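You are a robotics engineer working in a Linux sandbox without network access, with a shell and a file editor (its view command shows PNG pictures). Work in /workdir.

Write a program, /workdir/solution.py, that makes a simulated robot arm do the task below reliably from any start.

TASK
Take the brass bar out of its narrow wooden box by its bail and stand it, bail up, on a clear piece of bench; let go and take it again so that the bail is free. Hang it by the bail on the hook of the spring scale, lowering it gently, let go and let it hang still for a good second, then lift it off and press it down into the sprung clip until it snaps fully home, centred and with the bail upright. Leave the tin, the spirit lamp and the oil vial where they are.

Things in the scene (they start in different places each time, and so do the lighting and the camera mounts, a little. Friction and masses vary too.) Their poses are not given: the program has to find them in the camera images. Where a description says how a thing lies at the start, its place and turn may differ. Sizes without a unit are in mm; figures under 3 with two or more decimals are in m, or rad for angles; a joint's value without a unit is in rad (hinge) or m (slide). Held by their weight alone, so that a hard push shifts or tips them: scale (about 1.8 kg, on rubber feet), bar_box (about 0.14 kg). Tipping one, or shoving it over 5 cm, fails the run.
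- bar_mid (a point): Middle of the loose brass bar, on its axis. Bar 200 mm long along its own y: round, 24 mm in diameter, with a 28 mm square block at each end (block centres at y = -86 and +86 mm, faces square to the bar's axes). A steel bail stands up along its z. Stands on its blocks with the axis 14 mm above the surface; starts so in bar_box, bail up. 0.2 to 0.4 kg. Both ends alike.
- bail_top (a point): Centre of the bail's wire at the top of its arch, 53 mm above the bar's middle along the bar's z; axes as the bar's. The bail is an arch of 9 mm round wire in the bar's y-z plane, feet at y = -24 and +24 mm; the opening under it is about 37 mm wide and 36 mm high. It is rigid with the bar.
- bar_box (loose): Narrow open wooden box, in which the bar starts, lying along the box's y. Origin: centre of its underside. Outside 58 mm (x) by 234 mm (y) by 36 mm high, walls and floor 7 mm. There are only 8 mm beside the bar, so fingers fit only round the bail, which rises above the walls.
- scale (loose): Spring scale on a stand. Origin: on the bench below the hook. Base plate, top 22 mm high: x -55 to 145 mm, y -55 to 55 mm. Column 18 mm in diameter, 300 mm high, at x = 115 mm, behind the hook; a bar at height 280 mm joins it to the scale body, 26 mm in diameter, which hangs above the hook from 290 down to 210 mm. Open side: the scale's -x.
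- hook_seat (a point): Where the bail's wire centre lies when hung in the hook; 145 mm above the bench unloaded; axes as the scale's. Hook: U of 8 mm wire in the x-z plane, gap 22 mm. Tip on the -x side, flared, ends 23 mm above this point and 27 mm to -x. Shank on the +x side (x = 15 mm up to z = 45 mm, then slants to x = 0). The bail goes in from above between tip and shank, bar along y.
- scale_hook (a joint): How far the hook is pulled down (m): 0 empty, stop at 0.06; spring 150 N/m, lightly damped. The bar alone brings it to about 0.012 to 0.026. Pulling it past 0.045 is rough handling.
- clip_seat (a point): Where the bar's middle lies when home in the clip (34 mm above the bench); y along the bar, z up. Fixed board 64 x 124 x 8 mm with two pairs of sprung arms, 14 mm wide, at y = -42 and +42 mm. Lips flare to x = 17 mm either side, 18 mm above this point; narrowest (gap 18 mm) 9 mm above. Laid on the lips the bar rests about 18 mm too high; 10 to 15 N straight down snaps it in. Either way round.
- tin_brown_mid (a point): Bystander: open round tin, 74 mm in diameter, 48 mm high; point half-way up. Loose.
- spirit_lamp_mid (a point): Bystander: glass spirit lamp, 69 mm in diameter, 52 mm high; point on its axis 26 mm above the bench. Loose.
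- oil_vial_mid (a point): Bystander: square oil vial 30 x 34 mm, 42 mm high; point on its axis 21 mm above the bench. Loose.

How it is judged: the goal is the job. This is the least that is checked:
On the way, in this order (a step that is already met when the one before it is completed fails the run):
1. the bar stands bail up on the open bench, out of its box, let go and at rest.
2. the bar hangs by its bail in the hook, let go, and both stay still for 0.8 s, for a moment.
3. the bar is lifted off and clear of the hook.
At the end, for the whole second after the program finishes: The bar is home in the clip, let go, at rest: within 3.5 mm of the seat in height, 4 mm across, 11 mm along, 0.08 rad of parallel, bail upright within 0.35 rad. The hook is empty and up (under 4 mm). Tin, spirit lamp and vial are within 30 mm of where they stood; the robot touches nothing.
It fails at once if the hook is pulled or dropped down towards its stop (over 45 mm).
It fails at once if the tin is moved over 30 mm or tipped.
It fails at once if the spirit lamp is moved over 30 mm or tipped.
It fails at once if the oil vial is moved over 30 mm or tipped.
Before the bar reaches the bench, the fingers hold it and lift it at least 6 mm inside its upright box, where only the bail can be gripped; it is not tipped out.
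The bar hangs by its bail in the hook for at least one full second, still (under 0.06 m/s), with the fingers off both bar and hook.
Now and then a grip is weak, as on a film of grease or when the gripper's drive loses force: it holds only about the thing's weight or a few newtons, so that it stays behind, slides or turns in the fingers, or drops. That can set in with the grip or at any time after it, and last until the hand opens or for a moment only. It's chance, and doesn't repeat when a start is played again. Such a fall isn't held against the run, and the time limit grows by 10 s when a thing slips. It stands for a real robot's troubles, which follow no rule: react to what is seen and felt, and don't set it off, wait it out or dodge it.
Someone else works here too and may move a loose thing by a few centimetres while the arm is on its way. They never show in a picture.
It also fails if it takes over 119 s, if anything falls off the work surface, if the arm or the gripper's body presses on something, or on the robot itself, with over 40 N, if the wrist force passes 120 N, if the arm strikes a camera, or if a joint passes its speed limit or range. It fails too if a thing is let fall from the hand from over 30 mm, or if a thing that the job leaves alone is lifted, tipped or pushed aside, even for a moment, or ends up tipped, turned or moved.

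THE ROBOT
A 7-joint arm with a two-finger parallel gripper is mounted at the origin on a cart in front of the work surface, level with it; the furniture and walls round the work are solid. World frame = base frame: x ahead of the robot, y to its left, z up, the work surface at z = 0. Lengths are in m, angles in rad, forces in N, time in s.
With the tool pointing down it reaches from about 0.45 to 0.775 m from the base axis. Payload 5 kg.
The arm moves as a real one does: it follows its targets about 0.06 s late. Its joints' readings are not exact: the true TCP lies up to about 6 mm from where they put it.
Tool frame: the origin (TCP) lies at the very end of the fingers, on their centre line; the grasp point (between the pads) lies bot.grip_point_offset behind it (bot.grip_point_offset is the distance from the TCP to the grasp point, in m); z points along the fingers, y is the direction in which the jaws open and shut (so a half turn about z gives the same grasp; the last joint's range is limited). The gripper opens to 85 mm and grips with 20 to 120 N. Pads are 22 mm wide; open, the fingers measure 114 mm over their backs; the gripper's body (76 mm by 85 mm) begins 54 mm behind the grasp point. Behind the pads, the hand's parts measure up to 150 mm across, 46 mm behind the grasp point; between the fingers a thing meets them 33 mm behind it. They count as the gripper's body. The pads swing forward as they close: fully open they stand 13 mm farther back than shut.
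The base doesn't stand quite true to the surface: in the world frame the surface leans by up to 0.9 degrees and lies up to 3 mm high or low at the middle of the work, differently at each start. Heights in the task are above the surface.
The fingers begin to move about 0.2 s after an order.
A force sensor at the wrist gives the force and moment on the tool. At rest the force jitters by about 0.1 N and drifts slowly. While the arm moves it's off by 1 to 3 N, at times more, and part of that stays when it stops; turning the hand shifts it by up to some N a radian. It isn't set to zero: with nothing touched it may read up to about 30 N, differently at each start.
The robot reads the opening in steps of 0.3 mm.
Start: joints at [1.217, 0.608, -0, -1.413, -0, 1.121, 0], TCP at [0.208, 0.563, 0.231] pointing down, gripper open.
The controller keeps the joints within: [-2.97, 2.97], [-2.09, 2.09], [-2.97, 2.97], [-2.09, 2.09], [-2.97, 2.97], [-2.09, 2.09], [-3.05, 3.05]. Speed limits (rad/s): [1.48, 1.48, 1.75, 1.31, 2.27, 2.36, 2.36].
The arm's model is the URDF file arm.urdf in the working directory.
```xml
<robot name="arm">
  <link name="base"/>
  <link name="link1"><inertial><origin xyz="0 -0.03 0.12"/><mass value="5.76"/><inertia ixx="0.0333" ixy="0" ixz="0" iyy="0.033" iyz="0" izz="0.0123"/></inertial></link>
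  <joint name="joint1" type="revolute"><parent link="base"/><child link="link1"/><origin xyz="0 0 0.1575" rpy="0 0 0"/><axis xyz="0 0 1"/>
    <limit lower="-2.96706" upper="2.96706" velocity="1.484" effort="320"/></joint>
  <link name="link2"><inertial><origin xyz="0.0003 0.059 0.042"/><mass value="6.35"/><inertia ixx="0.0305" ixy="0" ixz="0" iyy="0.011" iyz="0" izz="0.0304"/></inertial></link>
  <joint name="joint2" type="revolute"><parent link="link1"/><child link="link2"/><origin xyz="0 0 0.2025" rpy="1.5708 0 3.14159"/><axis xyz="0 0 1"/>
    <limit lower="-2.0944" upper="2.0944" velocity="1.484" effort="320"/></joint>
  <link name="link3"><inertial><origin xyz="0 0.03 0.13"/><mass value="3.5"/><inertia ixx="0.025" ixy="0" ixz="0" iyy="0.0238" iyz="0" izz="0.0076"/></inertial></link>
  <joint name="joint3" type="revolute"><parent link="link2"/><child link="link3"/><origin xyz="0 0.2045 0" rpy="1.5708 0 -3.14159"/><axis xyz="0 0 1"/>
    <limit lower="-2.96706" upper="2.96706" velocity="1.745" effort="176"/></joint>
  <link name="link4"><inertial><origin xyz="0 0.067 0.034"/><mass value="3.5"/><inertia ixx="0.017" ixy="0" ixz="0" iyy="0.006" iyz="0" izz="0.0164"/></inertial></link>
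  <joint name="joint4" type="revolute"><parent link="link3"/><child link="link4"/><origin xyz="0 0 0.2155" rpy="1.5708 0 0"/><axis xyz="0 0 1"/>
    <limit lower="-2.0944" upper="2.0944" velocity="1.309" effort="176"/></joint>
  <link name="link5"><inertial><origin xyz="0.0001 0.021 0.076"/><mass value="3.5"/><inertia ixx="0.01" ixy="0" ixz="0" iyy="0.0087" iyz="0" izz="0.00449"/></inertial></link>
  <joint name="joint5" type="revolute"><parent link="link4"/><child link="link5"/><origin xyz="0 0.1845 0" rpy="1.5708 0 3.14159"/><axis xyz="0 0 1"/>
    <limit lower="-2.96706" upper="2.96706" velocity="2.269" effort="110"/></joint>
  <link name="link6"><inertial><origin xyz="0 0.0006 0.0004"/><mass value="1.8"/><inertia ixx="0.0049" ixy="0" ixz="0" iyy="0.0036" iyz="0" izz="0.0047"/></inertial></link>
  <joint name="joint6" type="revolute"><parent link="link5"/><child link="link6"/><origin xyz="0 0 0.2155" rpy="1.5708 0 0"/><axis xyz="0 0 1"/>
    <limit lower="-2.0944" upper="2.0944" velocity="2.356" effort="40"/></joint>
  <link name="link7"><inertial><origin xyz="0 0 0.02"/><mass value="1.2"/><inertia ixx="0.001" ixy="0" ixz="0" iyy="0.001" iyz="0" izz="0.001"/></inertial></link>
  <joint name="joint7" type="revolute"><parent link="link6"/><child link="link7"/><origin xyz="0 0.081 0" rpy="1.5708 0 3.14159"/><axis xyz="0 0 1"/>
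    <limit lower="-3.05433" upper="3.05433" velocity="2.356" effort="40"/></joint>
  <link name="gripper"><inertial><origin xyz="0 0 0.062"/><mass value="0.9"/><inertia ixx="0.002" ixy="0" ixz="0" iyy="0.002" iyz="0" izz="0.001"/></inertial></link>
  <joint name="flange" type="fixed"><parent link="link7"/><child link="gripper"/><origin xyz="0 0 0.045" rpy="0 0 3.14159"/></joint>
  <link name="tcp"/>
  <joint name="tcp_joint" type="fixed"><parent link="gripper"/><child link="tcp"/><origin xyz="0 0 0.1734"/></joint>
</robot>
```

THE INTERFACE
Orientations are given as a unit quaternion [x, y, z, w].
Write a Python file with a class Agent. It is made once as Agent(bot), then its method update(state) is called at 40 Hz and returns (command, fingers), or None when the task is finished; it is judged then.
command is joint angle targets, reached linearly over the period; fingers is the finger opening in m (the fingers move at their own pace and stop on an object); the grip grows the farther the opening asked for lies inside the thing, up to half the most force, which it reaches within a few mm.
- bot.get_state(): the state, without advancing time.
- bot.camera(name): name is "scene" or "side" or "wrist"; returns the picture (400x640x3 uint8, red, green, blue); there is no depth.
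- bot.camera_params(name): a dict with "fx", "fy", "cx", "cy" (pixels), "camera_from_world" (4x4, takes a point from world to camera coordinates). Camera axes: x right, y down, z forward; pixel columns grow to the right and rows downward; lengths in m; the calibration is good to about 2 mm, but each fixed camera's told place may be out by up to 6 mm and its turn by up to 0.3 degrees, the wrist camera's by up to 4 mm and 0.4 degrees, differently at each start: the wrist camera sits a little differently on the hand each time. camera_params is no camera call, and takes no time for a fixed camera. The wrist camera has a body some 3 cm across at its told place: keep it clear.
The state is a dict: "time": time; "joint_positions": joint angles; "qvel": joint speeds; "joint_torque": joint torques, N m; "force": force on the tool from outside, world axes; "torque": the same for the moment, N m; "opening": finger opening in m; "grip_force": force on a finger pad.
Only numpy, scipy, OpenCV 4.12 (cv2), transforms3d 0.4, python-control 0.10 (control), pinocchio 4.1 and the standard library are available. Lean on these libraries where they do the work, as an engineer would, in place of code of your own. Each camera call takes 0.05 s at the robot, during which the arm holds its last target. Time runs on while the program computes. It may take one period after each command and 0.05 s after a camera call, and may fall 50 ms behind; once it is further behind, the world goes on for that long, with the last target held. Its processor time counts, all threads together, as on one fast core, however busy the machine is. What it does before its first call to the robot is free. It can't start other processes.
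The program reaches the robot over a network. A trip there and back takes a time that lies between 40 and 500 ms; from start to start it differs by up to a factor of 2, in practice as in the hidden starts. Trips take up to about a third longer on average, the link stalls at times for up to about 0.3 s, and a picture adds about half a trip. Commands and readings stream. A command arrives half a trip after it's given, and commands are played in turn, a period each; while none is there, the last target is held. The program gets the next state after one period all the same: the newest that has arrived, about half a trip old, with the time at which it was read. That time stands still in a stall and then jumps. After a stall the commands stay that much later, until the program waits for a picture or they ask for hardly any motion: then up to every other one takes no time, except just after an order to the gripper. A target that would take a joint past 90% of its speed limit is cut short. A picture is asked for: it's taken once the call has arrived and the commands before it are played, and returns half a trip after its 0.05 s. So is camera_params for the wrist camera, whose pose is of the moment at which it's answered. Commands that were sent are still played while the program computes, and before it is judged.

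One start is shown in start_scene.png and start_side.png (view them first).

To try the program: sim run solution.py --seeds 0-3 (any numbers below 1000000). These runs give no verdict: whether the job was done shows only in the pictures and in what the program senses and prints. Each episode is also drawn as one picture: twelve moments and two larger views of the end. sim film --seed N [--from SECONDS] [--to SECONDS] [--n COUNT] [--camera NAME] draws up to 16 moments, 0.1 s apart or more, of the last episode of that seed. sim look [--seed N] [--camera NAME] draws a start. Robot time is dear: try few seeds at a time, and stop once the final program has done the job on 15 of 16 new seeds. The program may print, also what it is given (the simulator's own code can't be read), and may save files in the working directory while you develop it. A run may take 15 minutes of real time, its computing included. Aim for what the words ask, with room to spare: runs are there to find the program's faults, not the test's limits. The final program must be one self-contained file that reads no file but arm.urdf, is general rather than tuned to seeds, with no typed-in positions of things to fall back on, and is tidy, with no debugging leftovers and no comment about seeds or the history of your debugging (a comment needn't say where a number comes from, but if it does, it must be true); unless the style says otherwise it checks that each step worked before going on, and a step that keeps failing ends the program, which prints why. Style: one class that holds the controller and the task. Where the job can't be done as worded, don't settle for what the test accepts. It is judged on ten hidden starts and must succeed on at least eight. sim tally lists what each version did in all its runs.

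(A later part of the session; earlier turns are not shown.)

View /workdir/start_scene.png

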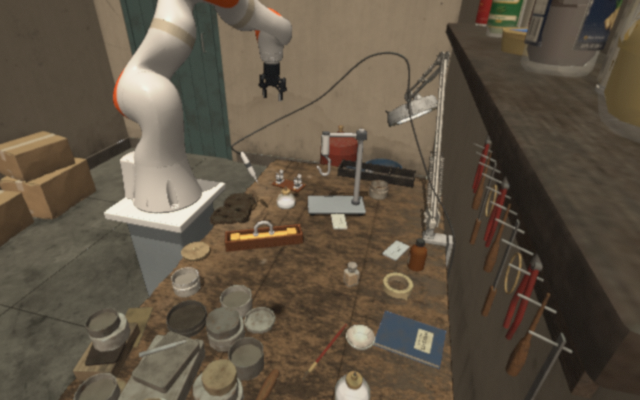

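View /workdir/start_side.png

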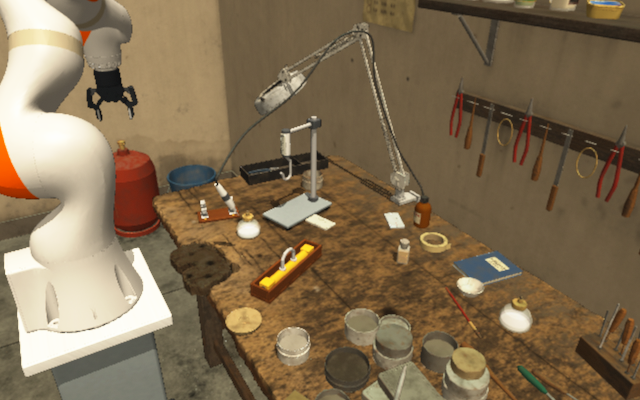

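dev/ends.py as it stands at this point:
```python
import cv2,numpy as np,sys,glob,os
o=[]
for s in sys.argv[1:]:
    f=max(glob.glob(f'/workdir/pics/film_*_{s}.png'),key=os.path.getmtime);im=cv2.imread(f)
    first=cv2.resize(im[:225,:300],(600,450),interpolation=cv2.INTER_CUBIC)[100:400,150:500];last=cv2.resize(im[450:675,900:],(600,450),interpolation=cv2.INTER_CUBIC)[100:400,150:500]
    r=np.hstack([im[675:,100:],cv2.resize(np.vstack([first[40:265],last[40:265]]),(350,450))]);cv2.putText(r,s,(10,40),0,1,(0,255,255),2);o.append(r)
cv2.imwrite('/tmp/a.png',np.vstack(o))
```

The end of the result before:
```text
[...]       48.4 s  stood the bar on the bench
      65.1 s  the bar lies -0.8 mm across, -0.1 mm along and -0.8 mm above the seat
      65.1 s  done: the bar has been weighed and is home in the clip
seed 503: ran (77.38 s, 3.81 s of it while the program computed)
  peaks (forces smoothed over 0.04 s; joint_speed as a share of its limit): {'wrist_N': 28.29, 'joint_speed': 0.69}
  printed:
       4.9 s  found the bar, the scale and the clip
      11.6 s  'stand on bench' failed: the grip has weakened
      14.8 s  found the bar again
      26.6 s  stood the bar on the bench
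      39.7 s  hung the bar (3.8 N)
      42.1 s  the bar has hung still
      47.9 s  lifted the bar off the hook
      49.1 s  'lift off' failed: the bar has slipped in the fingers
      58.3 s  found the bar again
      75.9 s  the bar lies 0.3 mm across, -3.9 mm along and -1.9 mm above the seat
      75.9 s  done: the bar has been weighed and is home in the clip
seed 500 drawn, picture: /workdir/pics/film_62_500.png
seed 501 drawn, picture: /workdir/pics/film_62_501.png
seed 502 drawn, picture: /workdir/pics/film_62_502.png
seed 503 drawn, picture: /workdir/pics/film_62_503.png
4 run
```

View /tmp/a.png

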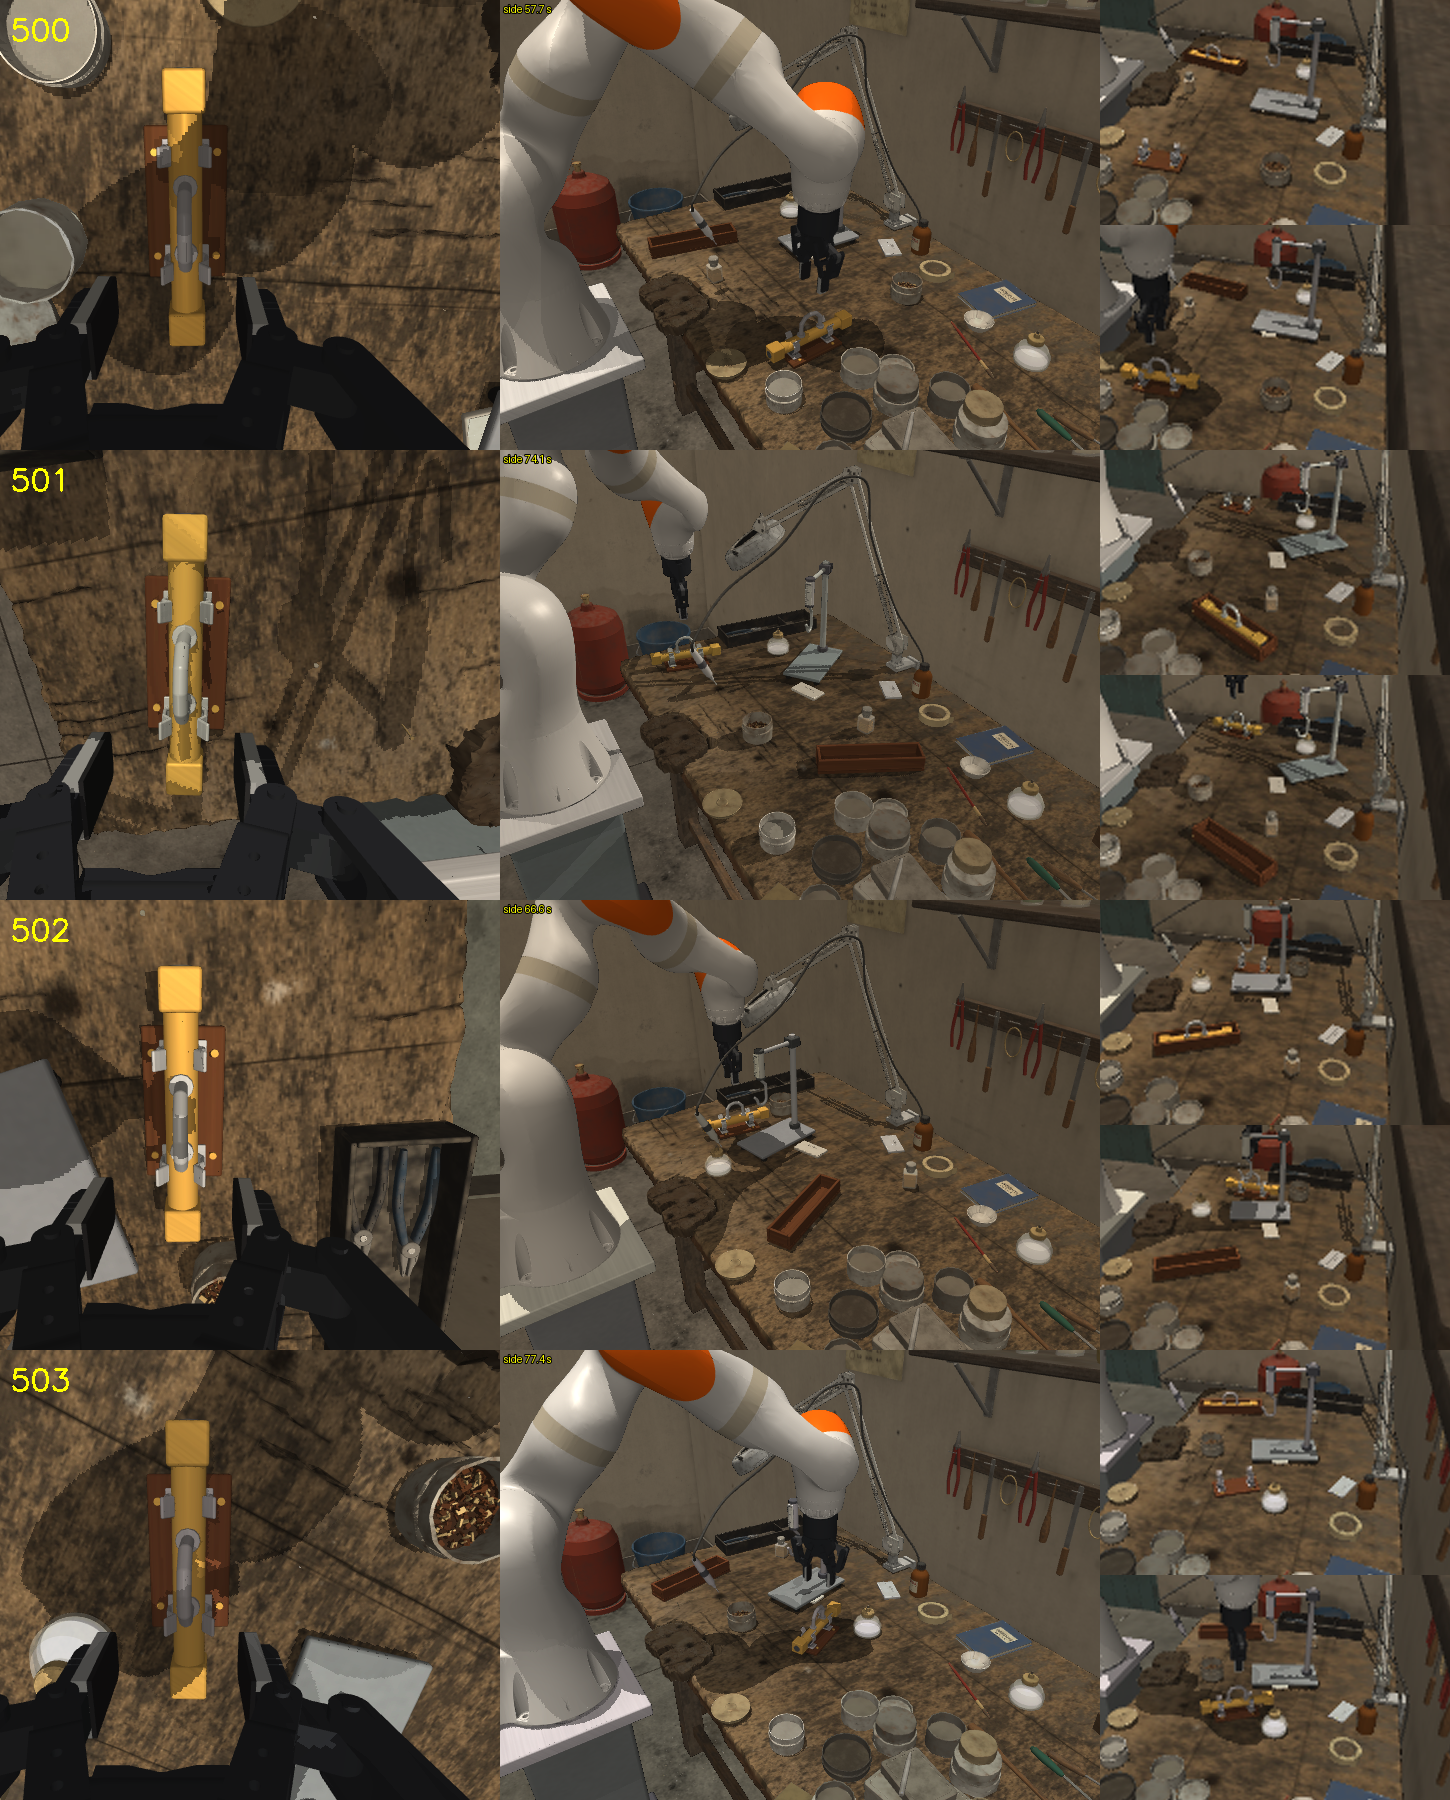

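```bash
cd /workdir && sim film --seed 503 --from 47 --to 58 --n 16 --camera side; sim run solution.py --seeds 504-507; python dev/ends.py 504 505 506 507; cp $(ls -t pics/part_*_503.png | head -1) /tmp/b.png
```

View /tmp/b.png

View /tmp/a.png

```text
picture: /workdir/pics/part_1_503.png
seed 504: ran (61.03 s, 2.2 s of it while the program computed)
  peaks (forces smoothed over 0.04 s; joint_speed as a share of its limit): {'wrist_N': 27.88, 'joint_speed': 0.68}
  printed:
       4.5 s  found the bar, the scale and the clip
      18.9 s  stood the bar on the bench
      31.2 s  hung the bar (2.3 N)
      33.3 s  the bar has hung still
      38.5 s  lifted the bar off the hook
      45.6 s  stood the bar on the bench
      59.6 s  the bar lies -0.2 mm across, -0.5 mm along and 0.2 mm above the seat
      59.6 s  done: the bar has been weighed and is home in the clip
seed 505: ran (63.99 s, 2.26 s of it while the program computed)
  peaks (forces smoothed over 0.04 s; joint_speed as a share of its limit): {'wrist_N': 35.59, 'joint_speed': 0.69}
  printed:
       4.8 s  found the bar, the scale and the clip
      20.0 s  stood the bar on the bench
      33.4 s  hung the bar (3.9 N)
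      35.8 s  the bar has hung still
      41.7 s  lifted the bar off the hook
      47.8 s  stood the bar on the bench
      62.5 s  the bar lies -0.7 mm across, 2.9 mm along and 0.6 mm above the seat
      62.5 s  done: the bar has been weighed and is home in the clip
seed 506: ran (58.38 s, 2.3 s of it while the program computed)
  peaks (forces smoothed over 0.04 s; joint_speed as a share of its limit): {'wrist_N': 31.51, 'joint_speed': 0.69}; upsets: ['scale was moved 34 mm at 8.8 s']
  printed:
       4.4 s  found the bar, the scale and the clip
      18.3 s  stood the bar on the bench
      30.3 s  hung the bar (3.1 N)
      32.2 s  the bar has hung still
      37.5 s  lifted the bar off the hook
      43.6 s  stood the bar on the bench
      56.9 s  the bar lies -0.1 mm across, 2.3 mm along and 0.6 mm above the seat
      56.9 s  done: the bar has been weighed and is home in the clip
seed 507: ran (56.17 s, 2.1 s of it while the program computed)
  peaks (forces smoothed over 0.04 s; joint_speed as a share of its limit): {'wrist_N': 32.41, 'joint_speed': 0.69}
  printed:
       4.4 s  found the bar, the scale and the clip
      17.0 s  stood the bar on the bench
      28.4 s  hung the bar (2.5 N)
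      30.4 s  the bar has hung still
      35.5 s  lifted the bar off the hook
      41.8 s  stood the bar on the bench
      54.7 s  the bar lies 0.4 mm across, -3.3 mm along and -0.8 mm above the seat
      54.7 s  done: the bar has been weighed and is home in the clip
seed 504 drawn, picture: /workdir/pics/film_66_504.png
seed 505 drawn, picture: /workdir/pics/film_66_505.png
seed 506 drawn, picture: /workdir/pics/film_66_506.png
seed 507 drawn, picture: /workdir/pics/film_66_507.png
4 run
```

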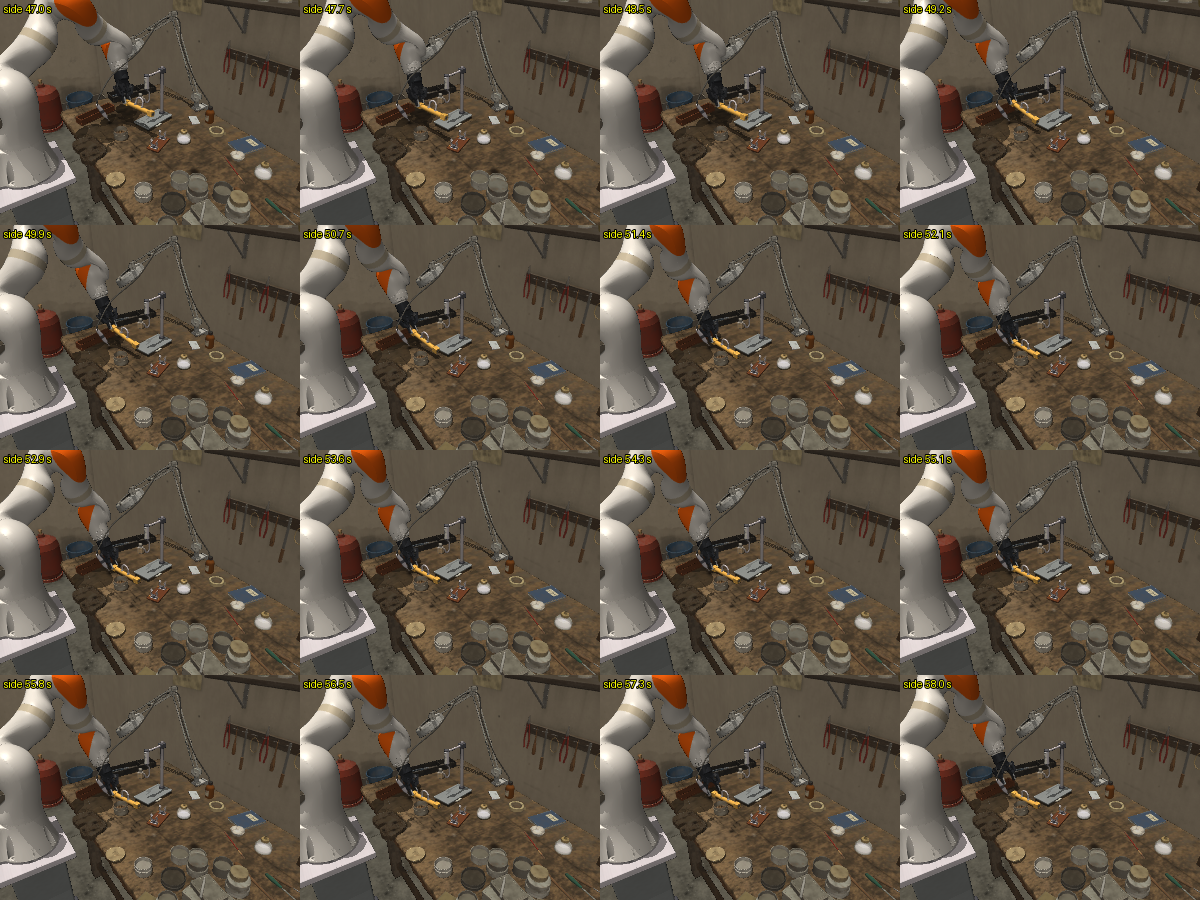

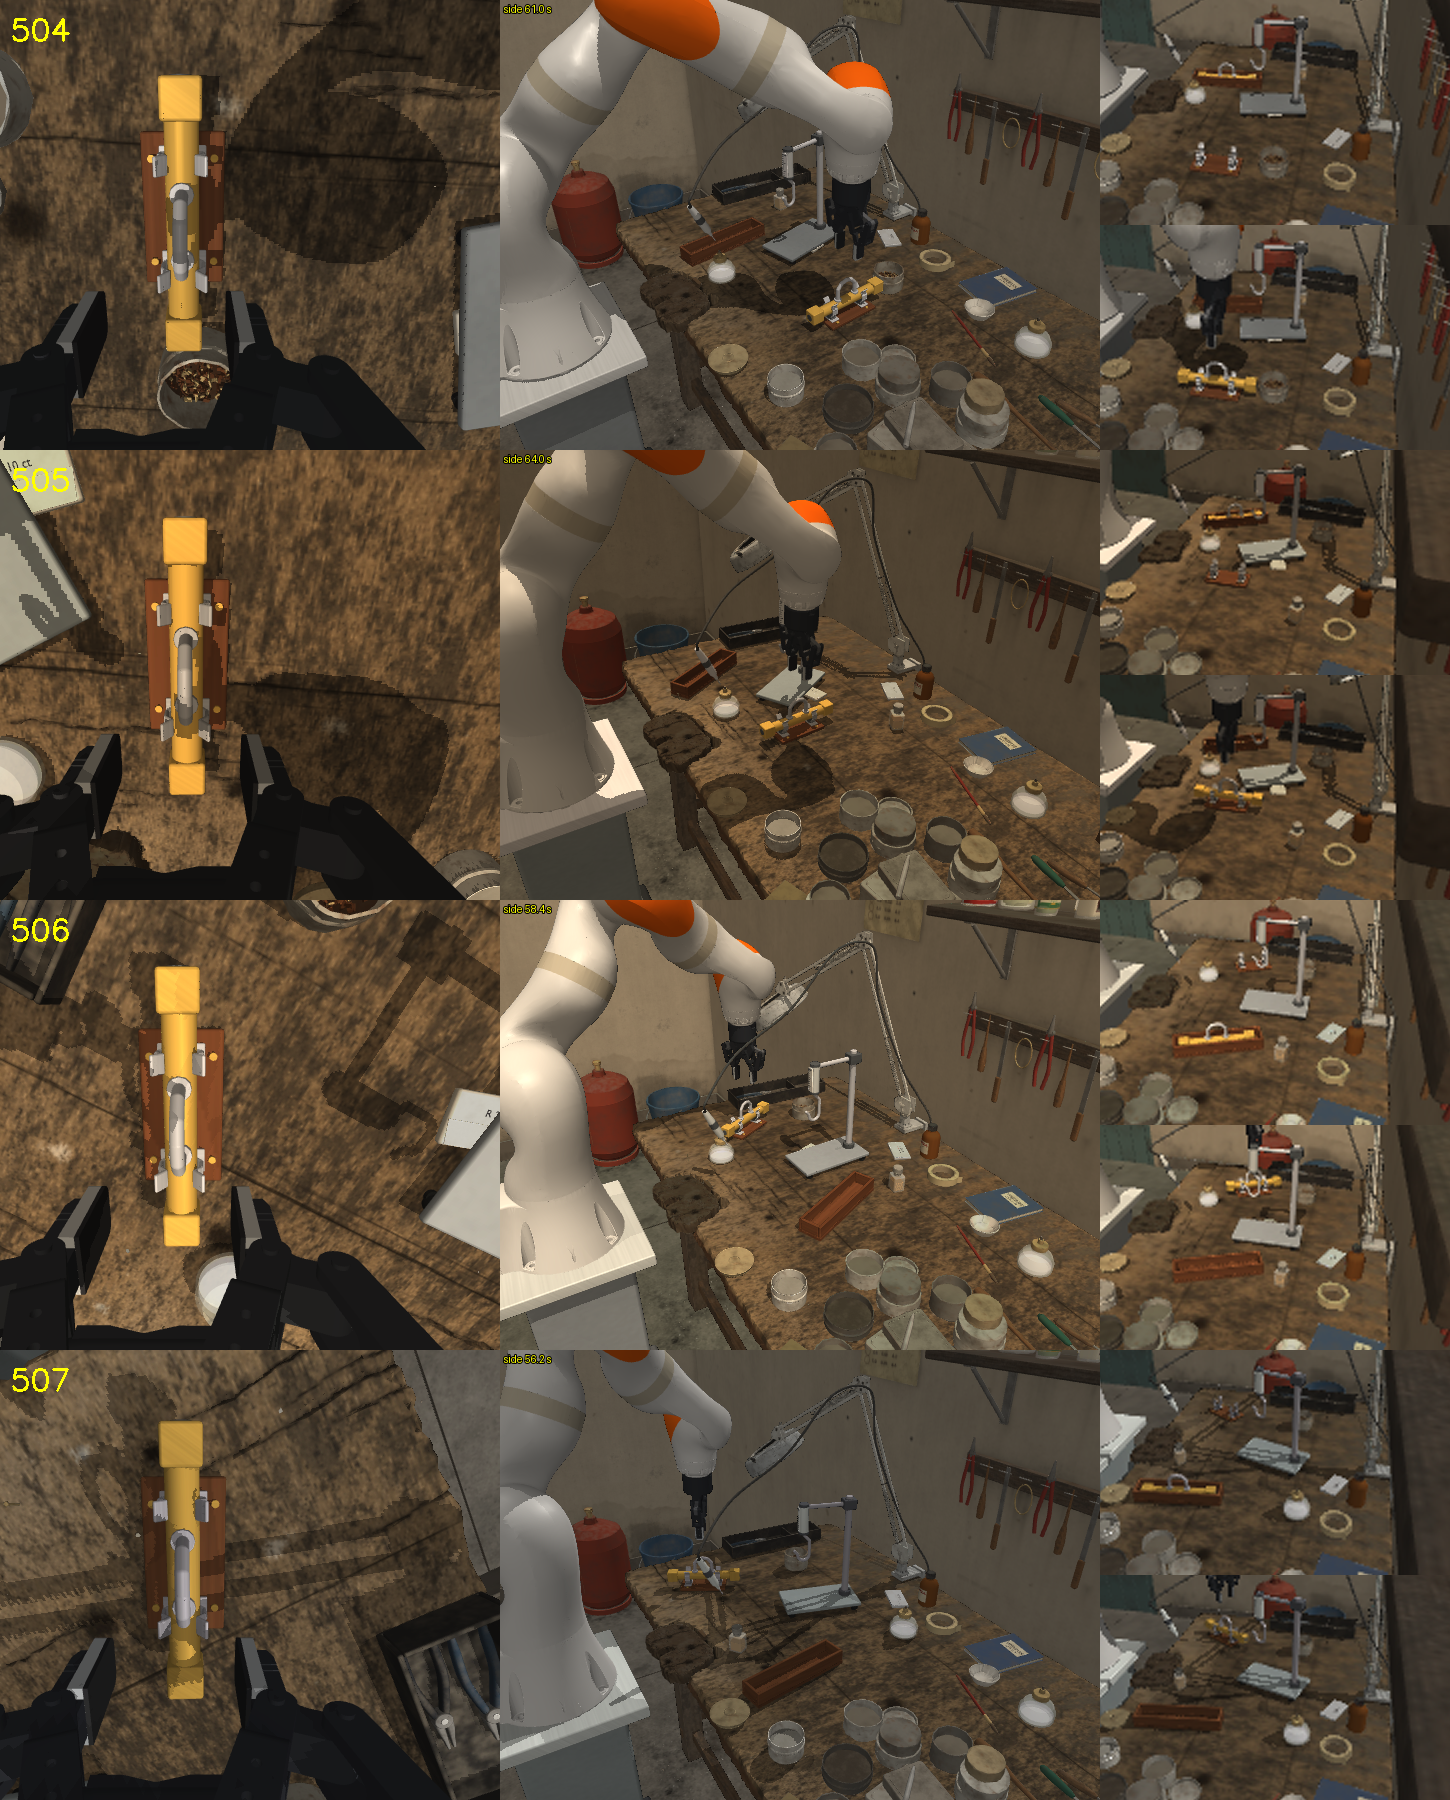

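```bash
cd /workdir && sim run solution.py --seeds 508-511; python dev/ends.py 508 509 510 511
```

View /tmp/a.png

```text
seed 508: ran (63.33 s, 2.88 s of it while the program computed)
  peaks (forces smoothed over 0.04 s; joint_speed as a share of its limit): {'wrist_N': 27.18, 'joint_speed': 0.69}; upsets: ['scale was moved 34 mm at 18.9 s']
  printed:
       4.3 s  found the bar, the scale and the clip
      10.1 s  'stand on bench' failed: the grip has weakened
      12.3 s  found the bar again
      23.4 s  stood the bar on the bench
      36.0 s  hung the bar (3.2 N)
      37.9 s  the bar has hung still
      43.1 s  lifted the bar off the hook
      48.9 s  stood the bar on the bench
      61.9 s  the bar lies 0.1 mm across, 2.3 mm along and -0.0 mm above the seat
      61.9 s  done: the bar has been weighed and is home in the clip
seed 509: ran (55.57 s, 1.89 s of it while the program computed)
  peaks (forces smoothed over 0.04 s; joint_speed as a share of its limit): {'wrist_N': 36.17, 'joint_speed': 0.69}
  printed:
       4.3 s  found the bar, the scale and the clip
      17.3 s  stood the bar on the bench
      29.4 s  hung the bar (3.2 N)
      31.3 s  the bar has hung still
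      36.5 s  lifted the bar off the hook
      41.9 s  stood the bar on the bench
      54.1 s  the bar lies -0.4 mm across, -0.8 mm along and 0.0 mm above the seat
      54.1 s  done: the bar has been weighed and is home in the clip
seed 510: ran (71.74 s, 2.43 s of it while the program computed)
  peaks (forces smoothed over 0.04 s; joint_speed as a share of its limit): {'wrist_N': 33.24, 'joint_speed': 0.68}
  printed:
       5.0 s  found the bar, the scale and the clip
      19.1 s  stood the bar on the bench
      23.8 s  'hang' failed: the grip has weakened
      26.6 s  found the bar again
      39.6 s  hung the bar (2.3 N)
      42.0 s  the bar has hung still
      47.6 s  lifted the bar off the hook
      54.7 s  stood the bar on the bench
      70.2 s  the bar lies 0.3 mm across, 2.3 mm along and -2.1 mm above the seat
      70.2 s  done: the bar has been weighed and is home in the clip
seed 511: ran (65.49 s, 2.1 s of it while the program computed)
  peaks (forces smoothed over 0.04 s; joint_speed as a share of its limit): {'wrist_N': 49.37, 'joint_speed': 0.69}
  printed:
       5.0 s  found the bar, the scale and the clip
      17.7 s  stood the bar on the bench
      30.3 s  hung the bar (2.6 N)
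      32.8 s  the bar has hung still
      38.5 s  lifted the bar off the hook
      47.8 s  stood the bar on the bench
      64.0 s  the bar lies -0.7 mm across, 0.1 mm along and -1.6 mm above the seat
      64.0 s  done: the bar has been weighed and is home in the clip
seed 508 drawn, picture: /workdir/pics/film_70_508.png
seed 509 drawn, picture: /workdir/pics/film_70_509.png
seed 510 drawn, picture: /workdir/pics/film_70_510.png
seed 511 drawn, picture: /workdir/pics/film_70_511.png
4 run
```

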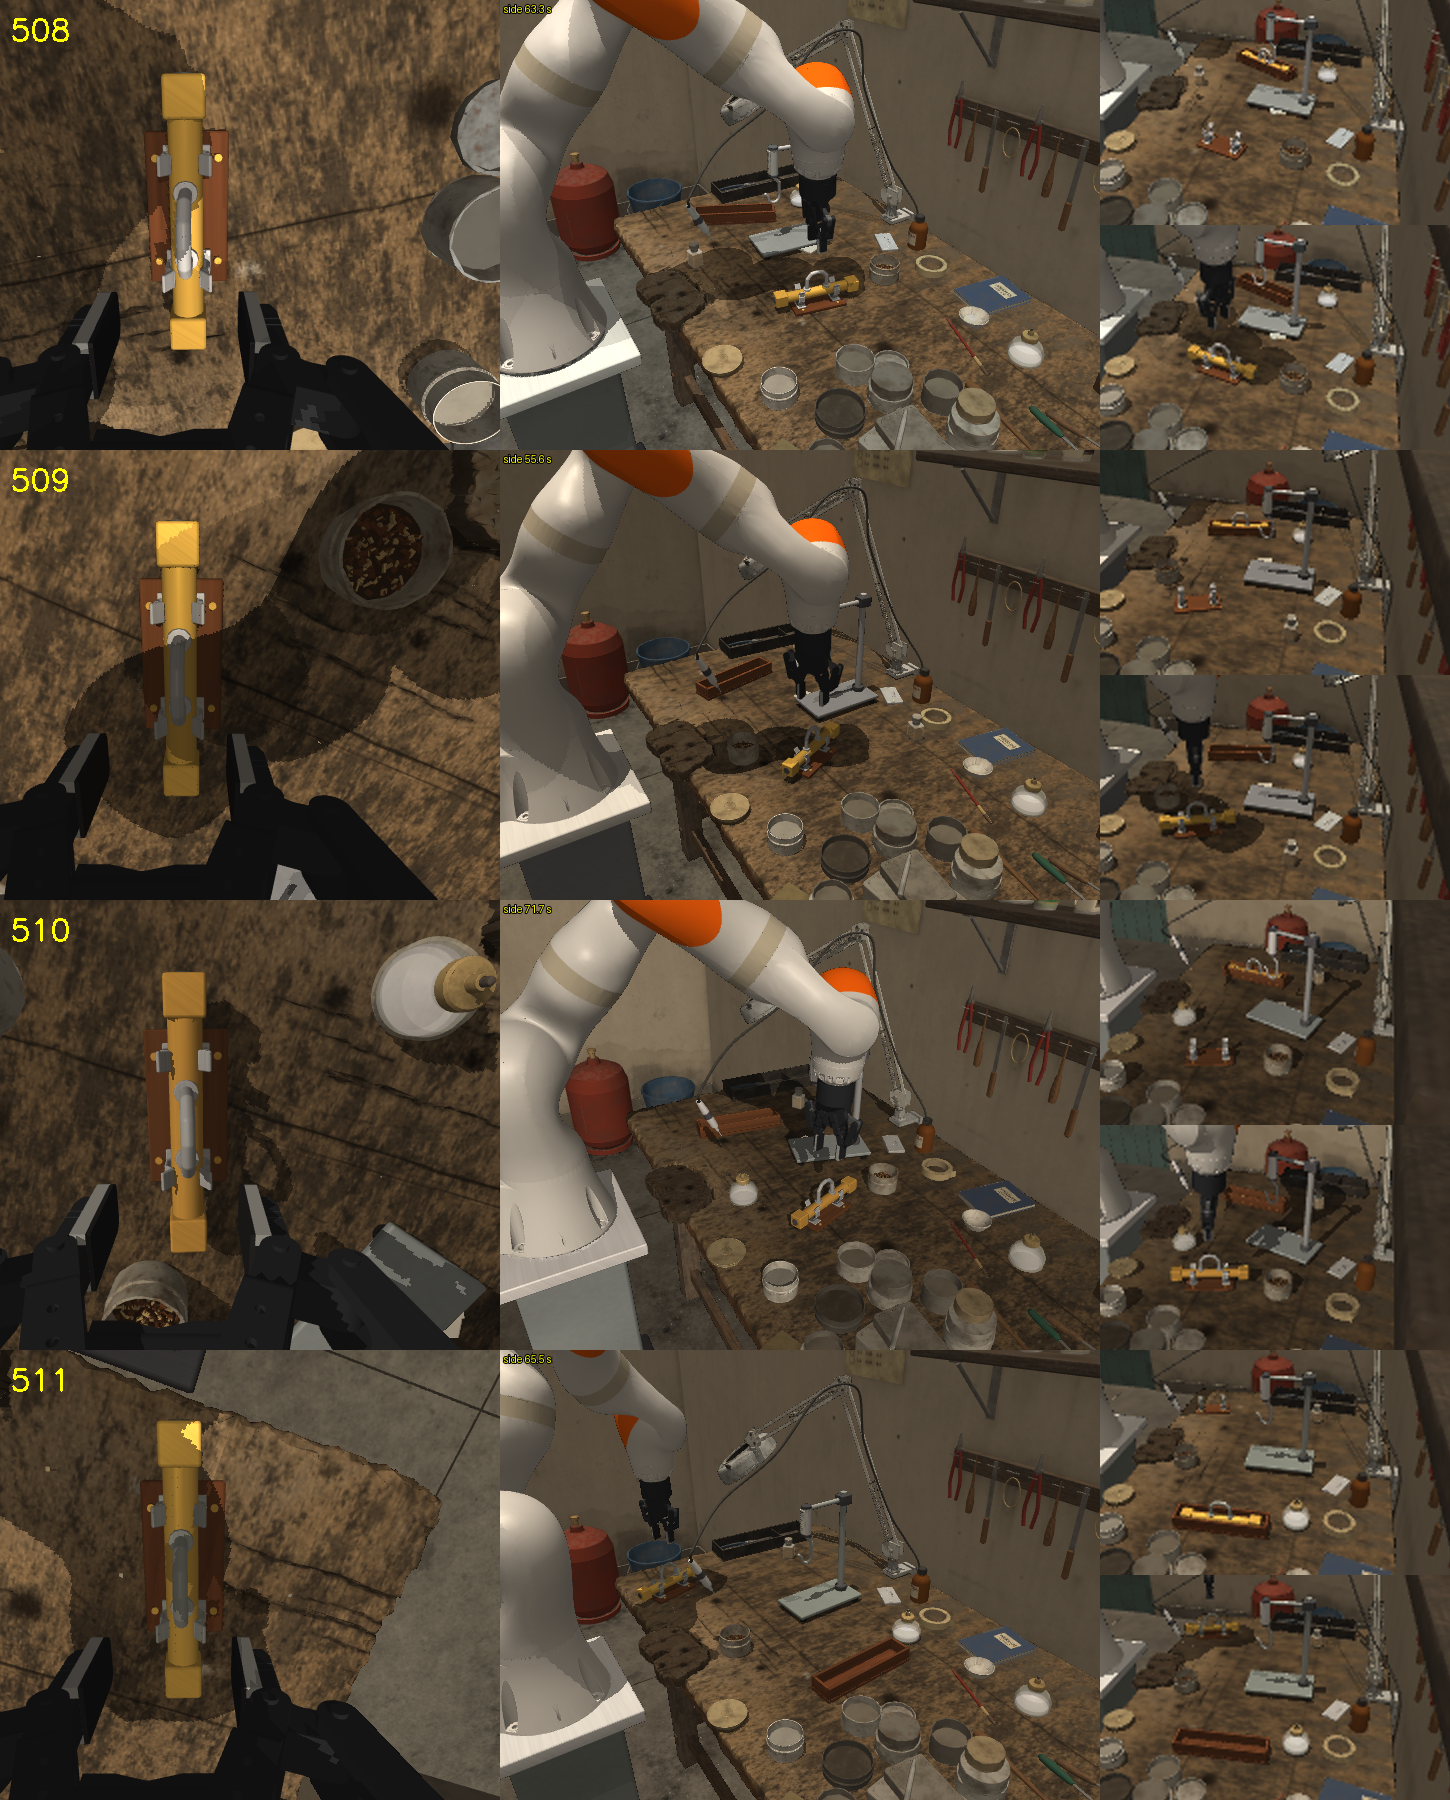

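```bash
cd /workdir && sim run solution.py --seeds 512-515; python dev/ends.py 512 513 514 515
```

View /tmp/a.png

```text
seed 512: ran (65.25 s, 2.95 s of it while the program computed)
  peaks (forces smoothed over 0.04 s; joint_speed as a share of its limit): {'wrist_N': 26.38, 'joint_speed': 0.69}
  printed:
       4.3 s  found the bar, the scale and the clip
      10.3 s  'stand on bench' failed: the grip has weakened
      12.3 s  found the bar again
      22.3 s  stood the bar on the bench
      37.4 s  hung the bar (3.4 N)
      39.3 s  the bar has hung still
      44.7 s  lifted the bar off the hook
      50.5 s  stood the bar on the bench
      63.8 s  the bar lies -0.0 mm across, -0.4 mm along and 0.1 mm above the seat
      63.8 s  done: the bar has been weighed and is home in the clip
seed 513: ran (80.1 s, 4.67 s of it while the program computed)
  peaks (forces smoothed over 0.04 s; joint_speed as a share of its limit): {'wrist_N': 37.31, 'joint_speed': 0.69}; upsets: ['scale was moved 31 mm at 7.6 s']
  printed:
       4.3 s  found the bar, the scale and the clip
      10.1 s  'stand on bench' failed: the grip has weakened
      12.3 s  found the bar again
      25.0 s  stood the bar on the bench
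      37.8 s  hung the bar (2.6 N)
      39.6 s  the bar has hung still
      41.0 s  'lift off' failed: the grip has weakened
      43.7 s  found the bar again
      47.7 s  'lift off' failed: the grip has weakened
      50.5 s  found the bar again
      58.1 s  lifted the bar off the hook
      65.9 s  stood the bar on the bench
      78.7 s  the bar lies 0.4 mm across, 2.9 mm along and -0.8 mm above the seat
      78.7 s  done: the bar has been weighed and is home in the clip
seed 514: ran (74.93 s, 2.54 s of it while the program computed)
  peaks (forces smoothed over 0.04 s; joint_speed as a share of its limit): {'wrist_N': 21.83, 'joint_speed': 0.69}
  printed:
       4.9 s  found the bar, the scale and the clip
      16.6 s  stood the bar on the bench
      21.3 s  'hang' failed: the grip has weakened
      24.3 s  found the bar again
      37.7 s  hung the bar (3.6 N)
      40.2 s  the bar has hung still
      46.1 s  lifted the bar off the hook
      57.2 s  stood the bar on the bench
      73.4 s  the bar lies -0.2 mm across, -2.6 mm along and -0.8 mm above the seat
      73.4 s  done: the bar has been weighed and is home in the clip
seed 515: ran (66.18 s, 1.95 s of it while the program computed)
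  peaks (forces smoothed over 0.04 s; joint_speed as a share of its limit): {'wrist_N': 35.1, 'joint_speed': 0.69}
  printed:
       5.0 s  found the bar, the scale and the clip
      17.3 s  stood the bar on the bench
      29.7 s  hung the bar (2.4 N)
      32.3 s  the bar has hung still
      37.9 s  lifted the bar off the hook
      49.1 s  stood the bar on the bench
      64.7 s  the bar lies 0.6 mm across, -1.1 mm along and -1.3 mm above the seat
      64.7 s  done: the bar has been weighed and is home in the clip
seed 512 drawn, picture: /workdir/pics/film_74_512.png
seed 513 drawn, picture: /workdir/pics/film_74_513.png
seed 514 drawn, picture: /workdir/pics/film_74_514.png
seed 515 drawn, picture: /workdir/pics/film_74_515.png
4 run
```

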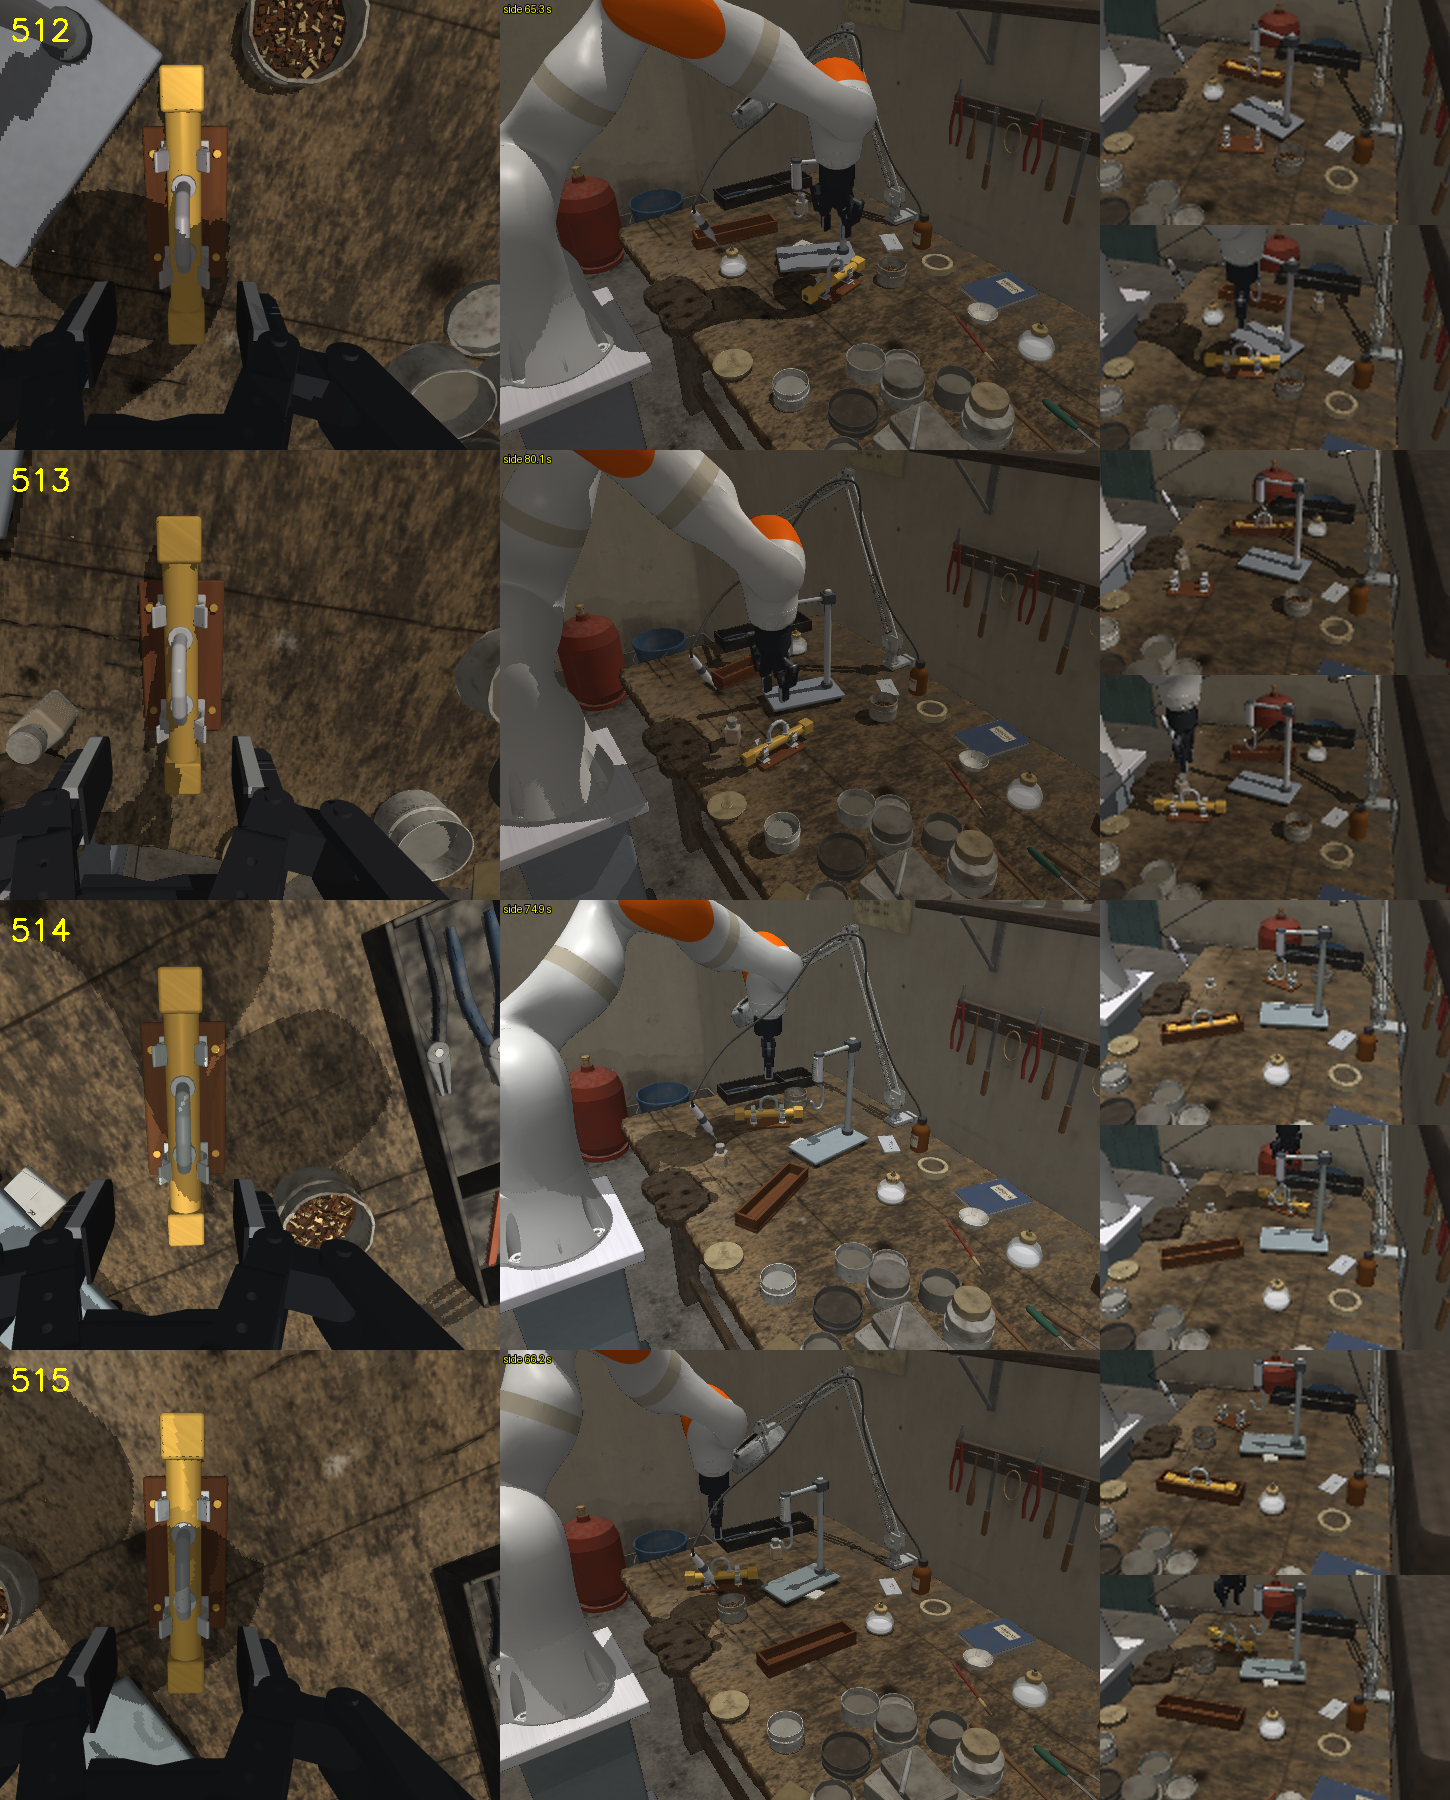

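```bash
cd /workdir && sim film --seed 513 --from 36 --to 58 --n 16 --camera wrist; sim film --seed 512 --from 53 --to 65 --n 12 --camera scene; cp $(ls -t pics/part_*_513.png | head -1) /tmp/a.png; cp $(ls -t pics/part_*_512.png | head -1) /tmp/b.png; md5sum solution.py; sim tally | tail -40; grep -n -i "seed\|debug\|pickle\|open(" solution.py; wc -l solution.py; python - <<'E'
import ast,re
s=open('/workdir/solution.py').read()
names=[n.name for n in ast.walk(ast.parse(s)) if isinstance(n,ast.FunctionDef)]+re.findall(r'\b[A-Z][A-Z_]{2,}\b',s)
print('unused:',{n for n in names if len(re.findall(r'\b'+n+r'\b',s))<2})
E
```

View /tmp/a.png

View /tmp/b.png

```text
picture: /workdir/pics/part_2_513.png
picture: /workdir/pics/part_3_512.png
ed5ef072b4c4b3ee82b457dd5d9b3fca  solution.py
versions 1-16: 29 runs
version 17, dev/f_F.py: 1 runs, on seeds 15; peak wrist force 25 N, highest fall 15 mm, largest shift of a thing to be left alone 0 mm
version 18, dev/f_B.py: 1 runs, on seeds 9; peak wrist force 38 N, highest fall 68 mm, largest shift of a thing to be left alone 0 mm
version 19, dev/f_A.py: 1 runs, on seeds 16; peak wrist force 13 N, highest fall 37 mm, largest shift of a thing to be left alone 0 mm
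version 20, dev/logged.py: 4 runs, on seeds 100-103; peak wrist force 40 N, highest fall 1 mm, largest shift of a thing to be left alone 0 mm
version 21, solution.py: 8 runs, on seeds 200-207; peak wrist force 38 N, highest fall 0 mm, largest shift of a thing to be left alone 0 mm
version 22, dev/logged.py: 1 runs, on seeds 207; peak wrist force 38 N, highest fall 0 mm, largest shift of a thing to be left alone 0 mm
version 23, solution.py: 5 runs, on seeds 207,300-303; peak wrist force 36 N, highest fall 0 mm, largest shift of a thing to be left alone 0 mm
version 24, dev/logged.py: 2 runs, on seeds 300-301; peak wrist force 37 N, highest fall 0 mm, largest shift of a thing to be left alone 0 mm
version 25, solution.py: 4 runs, on seeds 400-403; peak wrist force 42 N, highest fall 0 mm, largest shift of a thing to be left alone 0 mm
version 26, dev/logged.py: 1 runs, on seeds 400; peak wrist force 7 N, highest fall 0 mm, largest shift of a thing to be left alone 0 mm
version 27, dev/logged.py: 1 runs, on seeds 400; peak wrist force 50 N, highest fall 0 mm, largest shift of a thing to be left alone 0 mm
version 28, solution.py as it stands: 16 runs, on seeds 500-515; peak wrist force 49 N, highest fall 0 mm, largest shift of a thing to be left alone 0 mm
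1334 solution.py
unused: {'LOCAL_WORLD_ALIGNED', 'TM_CCORR', 'update', 'INTER_NEAREST', '__init__'}
```

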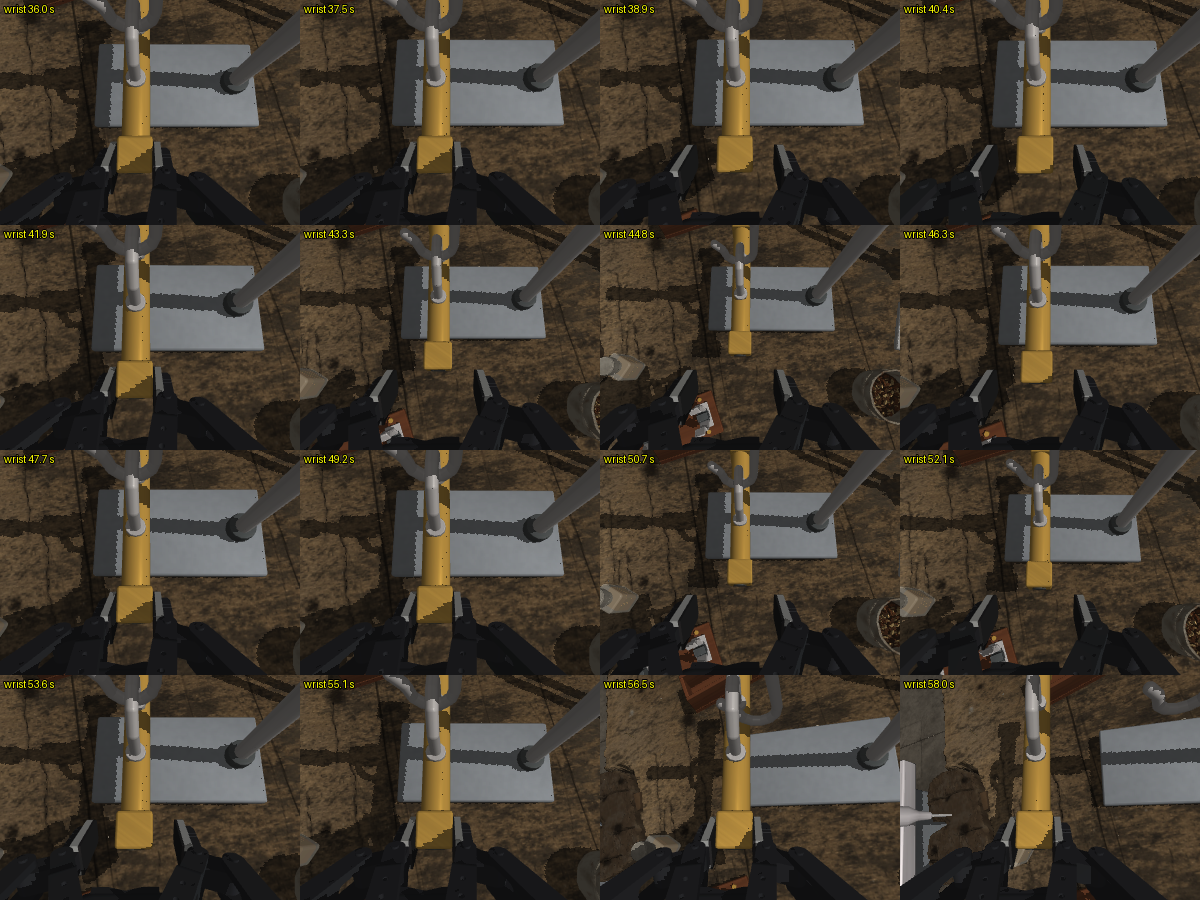

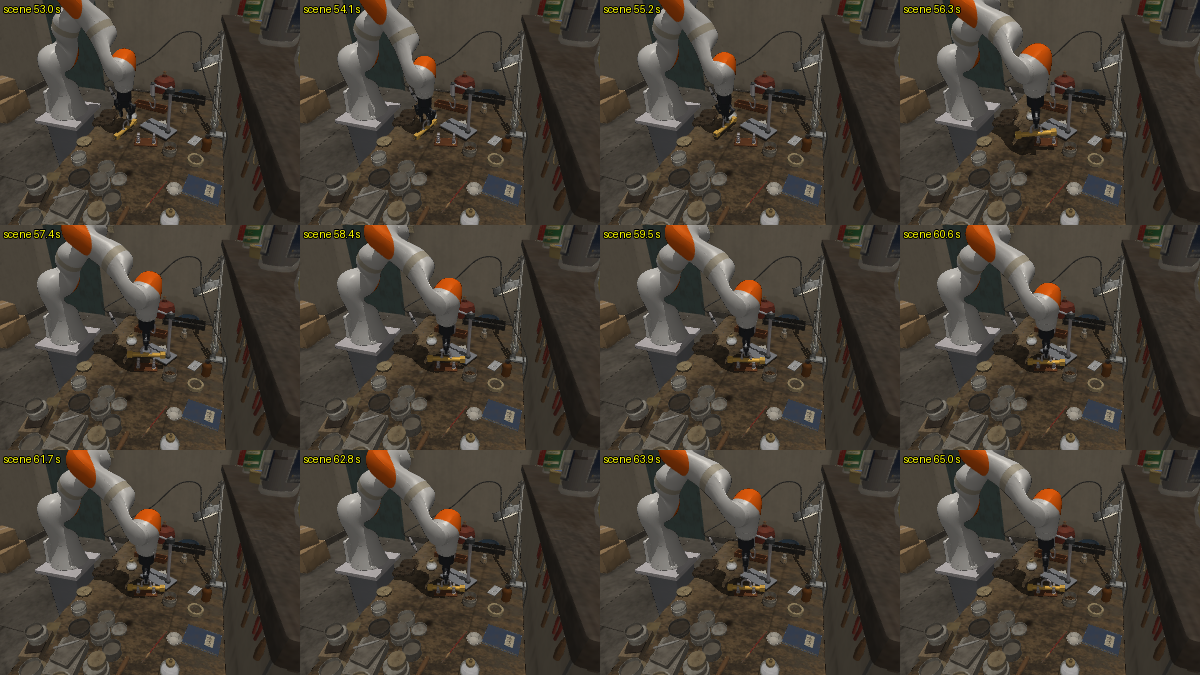

